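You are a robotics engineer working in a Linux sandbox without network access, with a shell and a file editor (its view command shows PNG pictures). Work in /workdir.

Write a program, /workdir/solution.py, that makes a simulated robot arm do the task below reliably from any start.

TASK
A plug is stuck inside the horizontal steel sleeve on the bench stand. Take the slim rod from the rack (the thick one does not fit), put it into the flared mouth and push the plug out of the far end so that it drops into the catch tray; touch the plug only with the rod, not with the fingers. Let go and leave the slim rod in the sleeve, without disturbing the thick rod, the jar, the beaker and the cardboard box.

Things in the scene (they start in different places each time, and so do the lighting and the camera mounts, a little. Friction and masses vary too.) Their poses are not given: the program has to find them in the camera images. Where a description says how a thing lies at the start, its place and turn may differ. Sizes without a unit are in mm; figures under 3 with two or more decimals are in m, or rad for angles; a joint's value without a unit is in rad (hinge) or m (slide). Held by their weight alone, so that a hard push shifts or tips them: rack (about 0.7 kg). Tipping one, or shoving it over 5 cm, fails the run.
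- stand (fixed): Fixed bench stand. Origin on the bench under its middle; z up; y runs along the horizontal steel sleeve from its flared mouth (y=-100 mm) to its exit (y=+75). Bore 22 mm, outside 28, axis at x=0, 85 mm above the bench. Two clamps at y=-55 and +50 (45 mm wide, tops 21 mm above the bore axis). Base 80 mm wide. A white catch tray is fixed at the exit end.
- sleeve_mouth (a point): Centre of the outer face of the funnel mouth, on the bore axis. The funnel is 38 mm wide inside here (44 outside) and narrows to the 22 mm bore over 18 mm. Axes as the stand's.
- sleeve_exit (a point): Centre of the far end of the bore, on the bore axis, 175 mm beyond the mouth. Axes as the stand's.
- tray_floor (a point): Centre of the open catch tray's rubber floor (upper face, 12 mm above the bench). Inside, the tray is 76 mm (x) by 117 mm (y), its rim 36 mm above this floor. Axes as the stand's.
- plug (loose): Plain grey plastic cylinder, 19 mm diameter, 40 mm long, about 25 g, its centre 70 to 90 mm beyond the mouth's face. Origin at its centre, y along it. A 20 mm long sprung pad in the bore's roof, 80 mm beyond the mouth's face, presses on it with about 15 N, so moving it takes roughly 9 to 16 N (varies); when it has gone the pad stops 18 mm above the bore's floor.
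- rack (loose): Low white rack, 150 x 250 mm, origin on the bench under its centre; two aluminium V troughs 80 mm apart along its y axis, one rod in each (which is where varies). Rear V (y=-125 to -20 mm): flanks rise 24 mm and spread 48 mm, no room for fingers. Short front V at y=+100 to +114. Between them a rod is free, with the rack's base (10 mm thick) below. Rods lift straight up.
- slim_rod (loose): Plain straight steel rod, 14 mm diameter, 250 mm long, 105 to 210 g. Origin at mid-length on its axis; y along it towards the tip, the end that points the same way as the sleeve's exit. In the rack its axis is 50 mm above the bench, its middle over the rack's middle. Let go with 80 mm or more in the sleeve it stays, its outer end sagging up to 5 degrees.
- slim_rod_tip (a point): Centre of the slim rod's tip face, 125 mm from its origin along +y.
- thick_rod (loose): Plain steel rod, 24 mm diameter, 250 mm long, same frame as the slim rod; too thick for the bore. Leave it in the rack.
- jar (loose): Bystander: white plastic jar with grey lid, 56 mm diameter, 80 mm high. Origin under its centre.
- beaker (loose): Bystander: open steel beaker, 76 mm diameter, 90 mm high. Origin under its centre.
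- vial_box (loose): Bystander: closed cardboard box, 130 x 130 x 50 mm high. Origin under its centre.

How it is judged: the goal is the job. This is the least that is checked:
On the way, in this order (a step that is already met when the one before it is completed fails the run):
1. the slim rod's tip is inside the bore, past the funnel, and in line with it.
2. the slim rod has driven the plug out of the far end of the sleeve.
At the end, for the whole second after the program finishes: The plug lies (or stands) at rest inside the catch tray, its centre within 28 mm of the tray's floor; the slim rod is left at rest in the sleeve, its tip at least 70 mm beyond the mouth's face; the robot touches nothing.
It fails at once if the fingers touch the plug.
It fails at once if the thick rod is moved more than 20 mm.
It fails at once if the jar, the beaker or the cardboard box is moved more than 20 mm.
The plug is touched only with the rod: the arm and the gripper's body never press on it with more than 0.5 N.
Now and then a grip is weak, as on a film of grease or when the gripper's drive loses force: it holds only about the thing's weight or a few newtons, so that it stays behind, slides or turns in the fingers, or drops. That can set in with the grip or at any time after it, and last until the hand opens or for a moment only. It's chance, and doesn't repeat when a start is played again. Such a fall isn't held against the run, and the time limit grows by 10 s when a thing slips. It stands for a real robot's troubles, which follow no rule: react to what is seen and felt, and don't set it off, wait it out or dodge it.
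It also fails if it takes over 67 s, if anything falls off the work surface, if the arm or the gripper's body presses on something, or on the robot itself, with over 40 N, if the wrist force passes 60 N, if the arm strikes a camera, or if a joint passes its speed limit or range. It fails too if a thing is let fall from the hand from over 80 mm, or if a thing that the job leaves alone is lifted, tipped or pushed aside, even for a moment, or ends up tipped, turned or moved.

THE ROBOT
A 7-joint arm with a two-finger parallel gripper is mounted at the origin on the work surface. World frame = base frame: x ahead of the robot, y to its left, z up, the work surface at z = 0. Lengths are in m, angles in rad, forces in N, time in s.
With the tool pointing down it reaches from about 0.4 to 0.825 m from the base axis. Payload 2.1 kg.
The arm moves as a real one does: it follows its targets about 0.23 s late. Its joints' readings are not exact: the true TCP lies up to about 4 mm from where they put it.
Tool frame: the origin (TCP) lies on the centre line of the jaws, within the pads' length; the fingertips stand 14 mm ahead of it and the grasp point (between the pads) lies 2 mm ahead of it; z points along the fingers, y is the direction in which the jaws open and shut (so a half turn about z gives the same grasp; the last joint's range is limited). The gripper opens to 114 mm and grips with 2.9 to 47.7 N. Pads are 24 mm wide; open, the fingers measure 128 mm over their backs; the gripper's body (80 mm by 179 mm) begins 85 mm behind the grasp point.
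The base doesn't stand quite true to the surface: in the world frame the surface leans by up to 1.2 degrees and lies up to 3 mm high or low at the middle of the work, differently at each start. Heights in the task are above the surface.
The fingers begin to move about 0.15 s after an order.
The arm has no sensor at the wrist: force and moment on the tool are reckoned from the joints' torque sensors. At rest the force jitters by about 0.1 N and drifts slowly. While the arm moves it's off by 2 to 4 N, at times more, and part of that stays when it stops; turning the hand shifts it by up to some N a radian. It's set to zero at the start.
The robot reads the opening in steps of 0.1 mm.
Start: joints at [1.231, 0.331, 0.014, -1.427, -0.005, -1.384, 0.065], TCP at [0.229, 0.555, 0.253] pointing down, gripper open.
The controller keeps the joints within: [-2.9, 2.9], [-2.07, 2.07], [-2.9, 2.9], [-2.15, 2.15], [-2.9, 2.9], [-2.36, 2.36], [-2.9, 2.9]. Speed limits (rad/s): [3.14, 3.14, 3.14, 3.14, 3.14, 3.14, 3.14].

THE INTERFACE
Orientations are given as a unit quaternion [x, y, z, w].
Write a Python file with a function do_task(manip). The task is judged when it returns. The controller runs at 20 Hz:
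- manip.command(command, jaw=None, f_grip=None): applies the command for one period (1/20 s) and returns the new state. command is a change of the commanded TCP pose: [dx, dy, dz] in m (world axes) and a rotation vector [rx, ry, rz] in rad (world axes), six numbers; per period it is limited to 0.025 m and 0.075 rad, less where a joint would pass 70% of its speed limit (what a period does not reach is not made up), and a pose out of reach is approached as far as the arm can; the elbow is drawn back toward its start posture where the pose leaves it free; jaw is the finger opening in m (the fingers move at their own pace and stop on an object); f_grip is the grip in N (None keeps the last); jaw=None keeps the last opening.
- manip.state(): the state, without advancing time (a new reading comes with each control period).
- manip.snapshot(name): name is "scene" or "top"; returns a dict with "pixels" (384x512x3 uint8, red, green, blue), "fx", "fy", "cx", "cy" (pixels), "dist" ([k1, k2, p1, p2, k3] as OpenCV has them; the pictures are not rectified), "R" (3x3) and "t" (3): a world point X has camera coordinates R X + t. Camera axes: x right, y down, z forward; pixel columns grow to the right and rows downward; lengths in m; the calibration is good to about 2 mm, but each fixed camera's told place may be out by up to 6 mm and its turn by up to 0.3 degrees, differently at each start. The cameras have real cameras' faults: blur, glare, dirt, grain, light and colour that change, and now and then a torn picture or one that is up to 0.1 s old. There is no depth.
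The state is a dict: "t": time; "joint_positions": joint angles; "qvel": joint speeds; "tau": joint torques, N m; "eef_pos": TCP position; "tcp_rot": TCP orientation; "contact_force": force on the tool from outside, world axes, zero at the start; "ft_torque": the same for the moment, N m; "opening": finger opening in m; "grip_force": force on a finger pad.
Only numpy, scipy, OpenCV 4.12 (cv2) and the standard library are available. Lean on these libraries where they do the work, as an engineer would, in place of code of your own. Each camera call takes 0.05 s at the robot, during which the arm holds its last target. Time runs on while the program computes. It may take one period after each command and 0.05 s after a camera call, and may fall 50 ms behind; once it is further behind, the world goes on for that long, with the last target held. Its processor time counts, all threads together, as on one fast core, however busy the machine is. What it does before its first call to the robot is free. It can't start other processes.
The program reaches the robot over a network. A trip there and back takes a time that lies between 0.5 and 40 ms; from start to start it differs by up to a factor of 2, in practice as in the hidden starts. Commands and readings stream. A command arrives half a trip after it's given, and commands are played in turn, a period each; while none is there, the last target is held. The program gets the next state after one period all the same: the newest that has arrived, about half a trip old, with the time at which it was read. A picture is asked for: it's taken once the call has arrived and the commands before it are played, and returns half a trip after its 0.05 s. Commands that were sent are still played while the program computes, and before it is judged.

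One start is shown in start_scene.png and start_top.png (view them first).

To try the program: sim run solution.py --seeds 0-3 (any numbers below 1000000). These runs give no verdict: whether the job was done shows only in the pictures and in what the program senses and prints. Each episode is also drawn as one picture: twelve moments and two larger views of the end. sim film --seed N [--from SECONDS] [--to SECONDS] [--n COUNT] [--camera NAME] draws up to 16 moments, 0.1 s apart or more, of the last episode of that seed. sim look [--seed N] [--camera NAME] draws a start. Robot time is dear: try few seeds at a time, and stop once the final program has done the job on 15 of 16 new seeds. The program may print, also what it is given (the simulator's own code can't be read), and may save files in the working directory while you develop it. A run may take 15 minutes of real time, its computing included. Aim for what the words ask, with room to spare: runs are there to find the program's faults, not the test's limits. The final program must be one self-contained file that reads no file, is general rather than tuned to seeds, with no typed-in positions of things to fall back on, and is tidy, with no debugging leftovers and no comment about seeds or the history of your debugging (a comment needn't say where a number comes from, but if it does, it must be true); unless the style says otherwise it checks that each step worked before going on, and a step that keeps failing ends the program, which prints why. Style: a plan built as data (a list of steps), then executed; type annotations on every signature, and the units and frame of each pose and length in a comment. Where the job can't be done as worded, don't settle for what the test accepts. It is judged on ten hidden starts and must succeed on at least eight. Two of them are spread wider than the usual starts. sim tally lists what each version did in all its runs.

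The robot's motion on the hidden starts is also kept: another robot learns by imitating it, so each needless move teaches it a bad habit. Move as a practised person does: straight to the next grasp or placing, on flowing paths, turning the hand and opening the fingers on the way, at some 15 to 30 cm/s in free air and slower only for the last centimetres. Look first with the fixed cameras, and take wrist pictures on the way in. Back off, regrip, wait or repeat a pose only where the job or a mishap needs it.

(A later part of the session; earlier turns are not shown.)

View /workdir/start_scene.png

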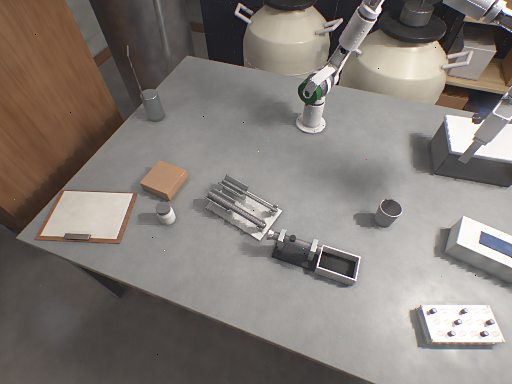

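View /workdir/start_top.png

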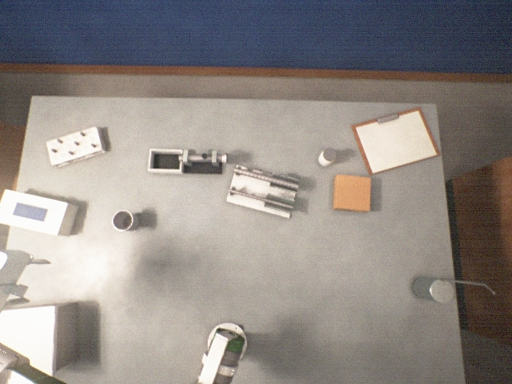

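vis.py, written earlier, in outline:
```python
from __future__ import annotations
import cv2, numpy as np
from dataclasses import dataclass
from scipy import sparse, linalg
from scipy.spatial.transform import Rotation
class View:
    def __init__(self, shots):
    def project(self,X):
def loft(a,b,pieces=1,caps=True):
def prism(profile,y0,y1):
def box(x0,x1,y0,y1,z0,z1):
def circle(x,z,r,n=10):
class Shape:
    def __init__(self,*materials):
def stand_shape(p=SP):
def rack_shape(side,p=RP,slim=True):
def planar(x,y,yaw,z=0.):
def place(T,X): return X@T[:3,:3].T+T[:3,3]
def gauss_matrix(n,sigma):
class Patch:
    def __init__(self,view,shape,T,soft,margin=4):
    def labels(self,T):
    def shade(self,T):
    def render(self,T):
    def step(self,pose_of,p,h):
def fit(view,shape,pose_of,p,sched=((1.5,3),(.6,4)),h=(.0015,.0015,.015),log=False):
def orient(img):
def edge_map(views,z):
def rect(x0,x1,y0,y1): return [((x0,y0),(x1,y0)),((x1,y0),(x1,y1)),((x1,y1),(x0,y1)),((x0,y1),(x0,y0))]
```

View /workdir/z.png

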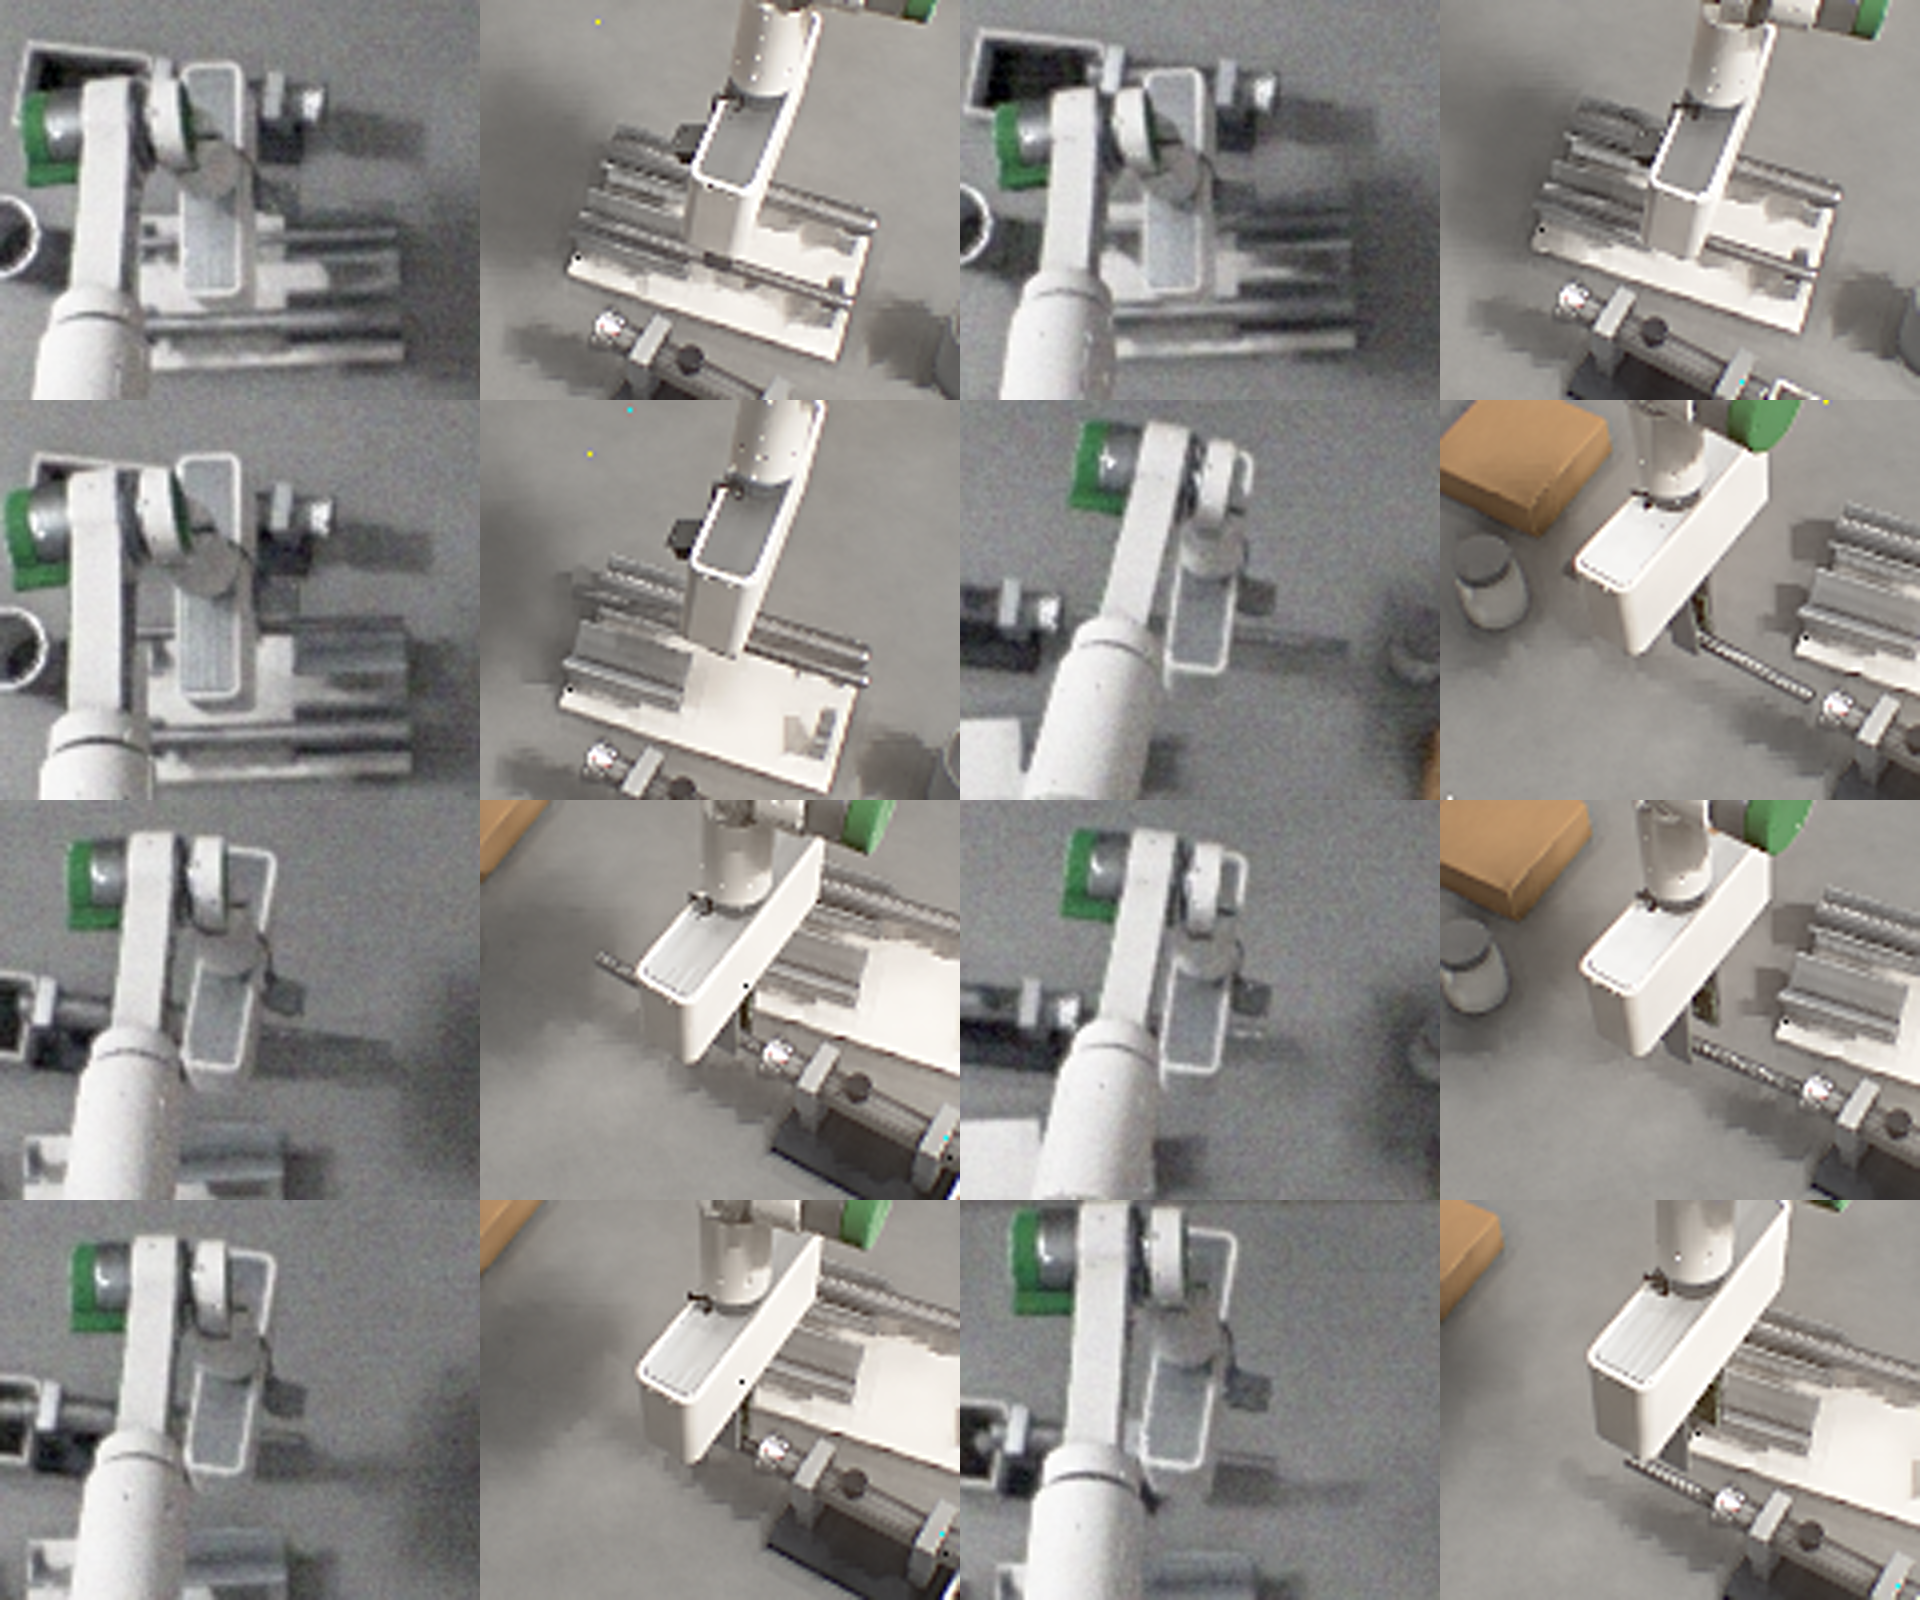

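```bash
cd /workdir; cat > calrun.py <<'E'
import numpy as np, pickle
from scipy.spatial.transform import Rotation
def do_task(manip):
    s=manip.state(); cmd={'p':s['eef_pos'].copy(),'r':Rotation.from_quat(s['tcp_rot'])}; out=[]
    def down(yaw):
        c,s=np.cos(yaw),np.sin(yaw); return Rotation.from_matrix(np.array([[-s,c,0],[c,s,0],[0,0,-1]]).T)
    def step(p,r,jaw):
        manip.command(np.r_[p-cmd['p'],(r*cmd['r'].inv()).as_rotvec()],jaw); cmd['p']=p.copy(); cmd['r']=r
    def move(p,r,T,jaw):
        p=np.array(p);p0=cmd['p']; r0=cmd['r']; rv=(r*r0.inv()).as_rotvec(); n=int(T*20)
        for i in range(1,n+1):
            u=i/n; u=u*u*(3-2*u); step(p0+(p-p0)*u,Rotation.from_rotvec(rv*u)*r0,jaw)
        for i in range(12): step(p,r,jaw)
        out.append(({c:[manip.snapshot(c) for _ in range(1)] for c in('top','scene')},manip.state()))
    E=lambda x,y:Rotation.from_rotvec(np.radians([x,y,0]))
    move((.6,.15,.25),down(0),2.2,.04)
    move((.6,.15,.25),down(.8),1,.04)
    move((.6,.15,.25),down(1.57),1,.04)
    move((.7,.1,.3),E(0,-30)*down(1.57),1,.04)
    move((.7,.1,.3),E(0,-30)*down(0),1.8,.04)
    move((.6,0,.2),E(25,0)*down(0),1.2,.04)
    move((.6,0,.2),E(-25,0)*down(0),1.2,.04)
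    move((.5,0,.2),E(0,20)*down(0),1.2,.04)
    move((.5,-.15,.15),down(-.4),1.2,.04)
    move((.45,-.15,.15),down(.4),1.2,.04)
    move((.45,.1,.15),down(.4),1.2,.04)
    move((.55,.1,.17),down(-.4),1.2,.04)
    pickle.dump(out,open('/workdir/logs/cal.pkl','wb'))
E
sim run calrun.py --seeds 22; python3 - <<'E'
import pickle
from vis import *
rows=[]
for sh,st in pickle.load(open('logs/cal.pkl','rb')):
    for c in('top','scene'):
        v=View(sh[c]); u,w=v.project(st['eef_pos']+Rotation.from_quat(st['tcp_rot']).apply([0,0,-.1])).astype(int)
        rows.append(cv2.resize(sh[c][0]['pixels'][w-52:w+53,u-52:u+53,::-1],None,fx=3,fy=3,interpolation=cv2.INTER_CUBIC))
cv2.imwrite('z.png',np.vstack([np.hstack(rows[i:i+6]) for i in range(0,24,6)]))
E
```

View /workdir/z.png

```text
seed 22: ran (25.13 s)
  peaks (forces smoothed over 0.04 s; joint_speed as a share of its limit): {'wrist_N': 0.93, 'joint_speed': 0.39}
seed 22 drawn, picture: /workdir/pics/film_26_22.png
1 run
```

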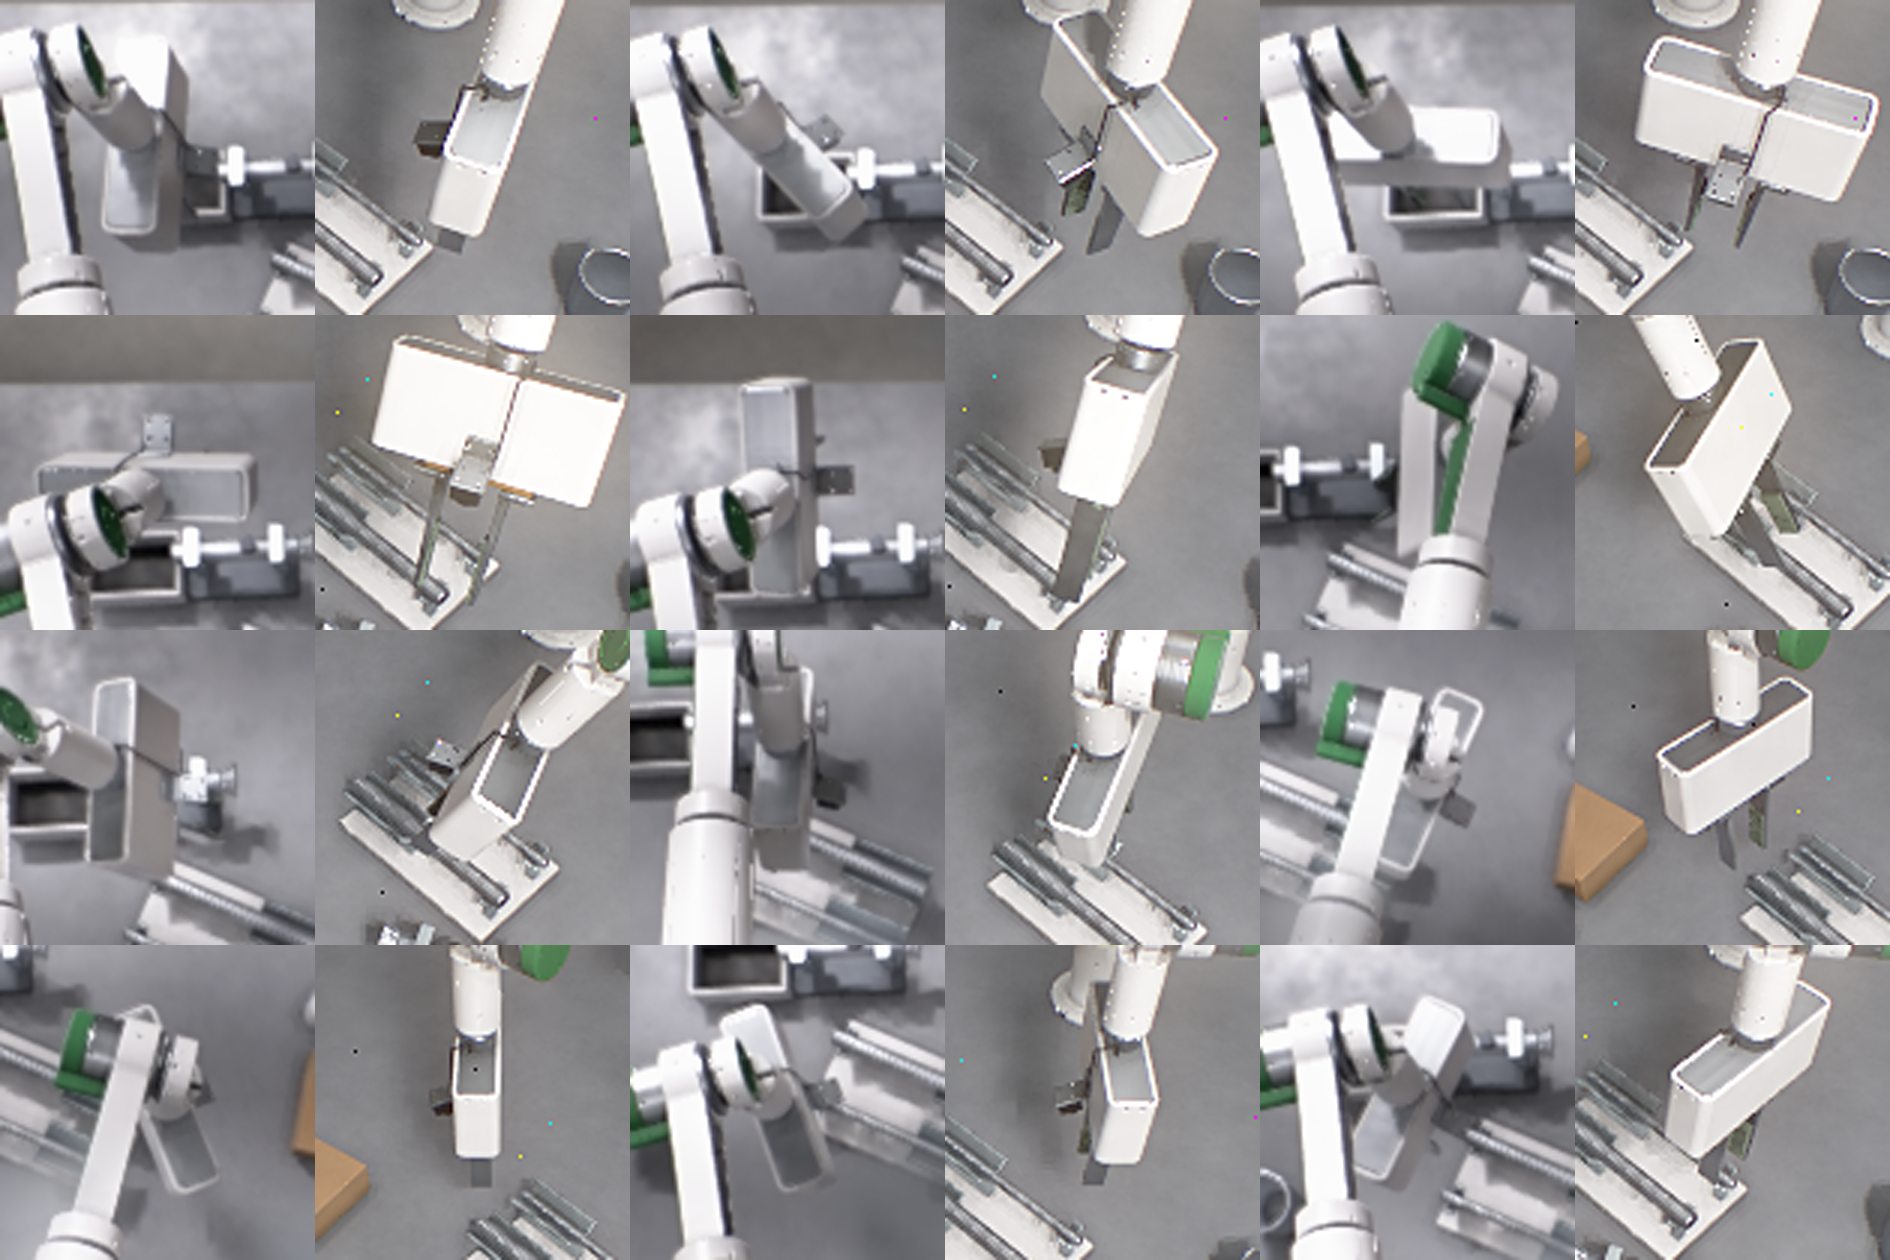

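```bash
cd /workdir; export OMP_NUM_THREADS=1 OPENBLAS_NUM_THREADS=1; cat >> vis.py <<'E'
HP=dict(L=89,W=24,r=9,z0=95,z1=175,t=3.5,fr=24,fz=12,bw=13,by=55,bz0=85,bz1=105,fw=13)
def hand_shape(p=HP,opening=40):
    g=lambda k:p[k]
    def outline(L,W,r,z):
        return [(sx*(L-r)+r*np.cos(a),sy*(W-r)+r*np.sin(a),z) for k,(sx,sy) in enumerate(((1,1),(-1,1),(-1,-1),(1,-1))) for a in (k+np.array([0,.5,1]))*np.pi/2]
    L,W,r,t,z1=g('L'),g('W'),g('r'),g('t'),g('z1')
    body=loft(outline(L,W,r,g('z0')),outline(L,W,r,z1))
    lid=loft(outline(L-t,W-t,r-t,z1),outline(L-t,W-t,r-t,z1+.1))[-1:]
    c=circle(0,0,g('fr'))
    wrist=loft([(x,y,z1+g('fz')) for x,y in c],[(x,y,z1+110) for x,y in c])
    c=circle(0,0,g('fr')-4)
    neck=loft([(x,y,z1+.2) for x,y in c],[(x,y,z1+g('fz')) for x,y in c])
    br=box(-g('bw'),g('bw'),-g('by'),-W,g('bz0'),g('bz1'))
    o=opening/2; w=g('fw')
    fing=box(o,o+6,-w,w,-14,g('z0'))+box(-o-6,-o,-w,w,-14,g('z0'))
    return Shape(body,lid,wrist,neck,br,fing)
FLIP=np.array([[0,1,0],[1,0,0],[0,0,-1.]])
def hand_pose(st):
    T=np.eye(4); T[:3,:3]=Rotation.from_quat(st['tcp_rot']).as_matrix()@FLIP; T[:3,3]=st['eef_pos']; return T
def shifter(v,T):
    def f(p):
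        U=T.copy(); U[:3,3]+=p@v.R[:2]; return U
    return f
E
cat > calh.py <<'E'
import pickle,sys
from vis import *
from multiprocessing import Pool
np.set_printoptions(linewidth=200,suppress=True,precision=1)
D=[]
items=pickle.load(open('logs/cal.pkl','rb')); log,shots,*_=pickle.load(open('logs/e_0.665.pkl','rb'))
items+=[shots[k] for k in('hover','open','lift','pre','back','end')]
for c in('scene','top'):
    for i,(sh,st) in enumerate(items):
        if c=='top' and i in(5,): continue
        v=View(sh[c]); D.append((v,shifter(v,hand_pose(st)),st['opening']*1e3,c,i))
def ev(a):
    par,poses=a; tot=[]
    for (v,f,o,c,i),p in zip(D,poses):
        pb=Patch(v,hand_shape(par,o),f(p),.6)
        pb.shade(f(p)); s=1.48*np.median(abs(pb.res))+.3; pb.weight=1/(1+(pb.res/(3*s))**2); pb.shade(f(p))
        tot.append(np.log(pb.cost))
    return np.mean(tot)
def refit(a):
    par,i,p=a; return fit(D[i][0],hand_shape(par,D[i][2]),D[i][1],p,sched=((1.5,3),(.6,3)),h=(.0012,.0012))[0]
par=dict(HP); poses=[np.zeros(2) for d in D]
with Pool(4) as pool:
    for it in range(7):
        for k in par:
            st=(4. if it<2 else 2. if it<4 else 1.)*(.3 if k in('t','r') else 1)
            c=np.array([-1.5,-.5,.5,1.5])*st
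            e=pool.map(ev,[({**par,k:par[k]+d},poses) for d in c])
            q=np.polyfit(c,e,2); d=np.clip(-q[1]/2/q[0],c[0],c[-1]) if q[0]>0 else c[np.argmin(e)]
            par[k]=round(float(par[k]+d),1)
        poses=pool.map(refit,[(par,i,p) for i,p in enumerate(poses)])
        print(it,round(min(e),3),par,flush=True)
ims=[]
for d,p in zip(D,poses):
    print(d[3],d[4],p*1e3)
pickle.dump((par,poses),open('hand.pkl','wb'))
for d,p in list(zip(D,poses))[::3]:
    v=d[0]; T=d[1](p); sh=hand_shape(par,d[2]); u,w=v.project(T[:3,3]+T[:3,2]*.12).astype(int)
    im=cv2.resize(v.rgb[w-55:w+55,u-55:u+55,::-1],None,fx=4,fy=4,interpolation=cv2.INTER_CUBIC).clip(0,255).astype(np.uint8)
    q=((v.project(place(T,sh.points))-[u-55,w-55]+.5)*4-.5).round().astype(np.int32); eye=T[:3,:3].T@(v.centre-T[:3,3])
    for i in range(len(sh.mid)):
        if (eye-sh.mid[i])@sh.normal[i]>0: cv2.polylines(im,[q[sh.ends[i]:sh.ends[i+1]]],True,(0,0,255))
    ims.append(im)
cv2.imwrite('z.png',np.vstack([np.hstack(ims[i:i+4]) for i in(0,4,8)]))
E
python3 calh.py
```

View /workdir/z.png

```text
0 5.955 {'L': 83.0, 'W': 19.6, 'r': 8.2, 'z0': 101.0, 'z1': 181.0, 't': 1.7, 'fr': 18.0, 'fz': 18.0, 'bw': 15.1, 'by': 57.9, 'bz0': 79.0, 'bz1': 111.0, 'fw': 12.6}
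1 5.678 {'L': 86.1, 'W': 19.5, 'r': 6.4, 'z0': 100.1, 'z1': 181.4, 't': 2.1, 'fr': 19.4, 'fz': 21.8, 'bw': 15.8, 'by': 59.8, 'bz0': 73.0, 'bz1': 117.0, 'fw': 12.3}
2 5.579 {'L': 86.2, 'W': 21.1, 'r': 5.5, 'z0': 101.1, 'z1': 181.7, 't': 2.4, 'fr': 22.4, 'fz': 23.3, 'bw': 15.0, 'by': 62.8, 'bz0': 72.2, 'bz1': 114.0, 'fw': 12.0}
3 5.526 {'L': 86.4, 'W': 21.6, 'r': 6.4, 'z0': 101.0, 'z1': 181.9, 't': 2.5, 'fr': 22.4, 'fz': 22.8, 'bw': 14.3, 'by': 59.8, 'bz0': 74.5, 'bz1': 115.2, 'fw': 12.2}
4 5.491 {'L': 86.5, 'W': 22.1, 'r': 6.9, 'z0': 100.7, 'z1': 182.1, 't': 2.9, 'fr': 22.6, 'fz': 22.7, 'bw': 13.8, 'by': 60.0, 'bz0': 76.0, 'bz1': 113.7, 'fw': 12.3}
5 5.463 {'L': 86.4, 'W': 22.4, 'r': 6.5, 'z0': 100.6, 'z1': 182.2, 't': 3.1, 'fr': 22.7, 'fz': 22.4, 'bw': 13.8, 'by': 61.5, 'bz0': 74.5, 'bz1': 114.8, 'fw': 12.4}
6 5.444 {'L': 86.0, 'W': 22.6, 'r': 7.0, 'z0': 100.6, 'z1': 182.1, 't': 3.3, 'fr': 22.7, 'fz': 22.4, 'bw': 13.7, 'by': 60.0, 'bz0': 74.2, 'bz1': 113.9, 'fw': 12.2}
scene 0 [ 2.8 -4.6]
scene 1 [ 4.8 -4.3]
scene 2 [ 5.2 -5.6]
scene 3 [ 5.1 -6.2]
scene 4 [ 3.5 -5.7]
scene 5 [ 4.5 -5.4]
scene 6 [ 4.1 -4.8]
scene 7 [ 2.7 -2.4]
scene 8 [ 5.2 -5.3]
scene 9 [ 5.2 -3.7]
scene 10 [ 3.8 -4.1]
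scene 11 [ 3.9 -5.4]
scene 12 [ 2.7 -2.9]
scene 13 [ 2.2 -1.8]
scene 14 [ 2.2 -2.2]
scene 15 [-4.3  5.7]
scene 16 [-3.3  4.6]
scene 17 [ 2.1 -2.1]
top 0 [ 0.9 10. ]
top 1 [7.2 8.6]
top 2 [4.8 4.9]
top 3 [7.9 5.5]
top 4 [4.5 4.7]
top 6 [ 0.5 20. ]
top 7 [8.4 4.6]
top 8 [ 12.1 -14.3]
top 9 [21.2 48.4]
top 10 [19.4 67.2]
top 11 [ 1.  11.7]
top 12 [ 2.3 -2.8]
top 13 [5.3 3.6]
top 14 [3.2 5.7]
top 15 [-2.   1.5]
top 16 [-0.8  2.1]
top 17 [5.3 8.4]
```

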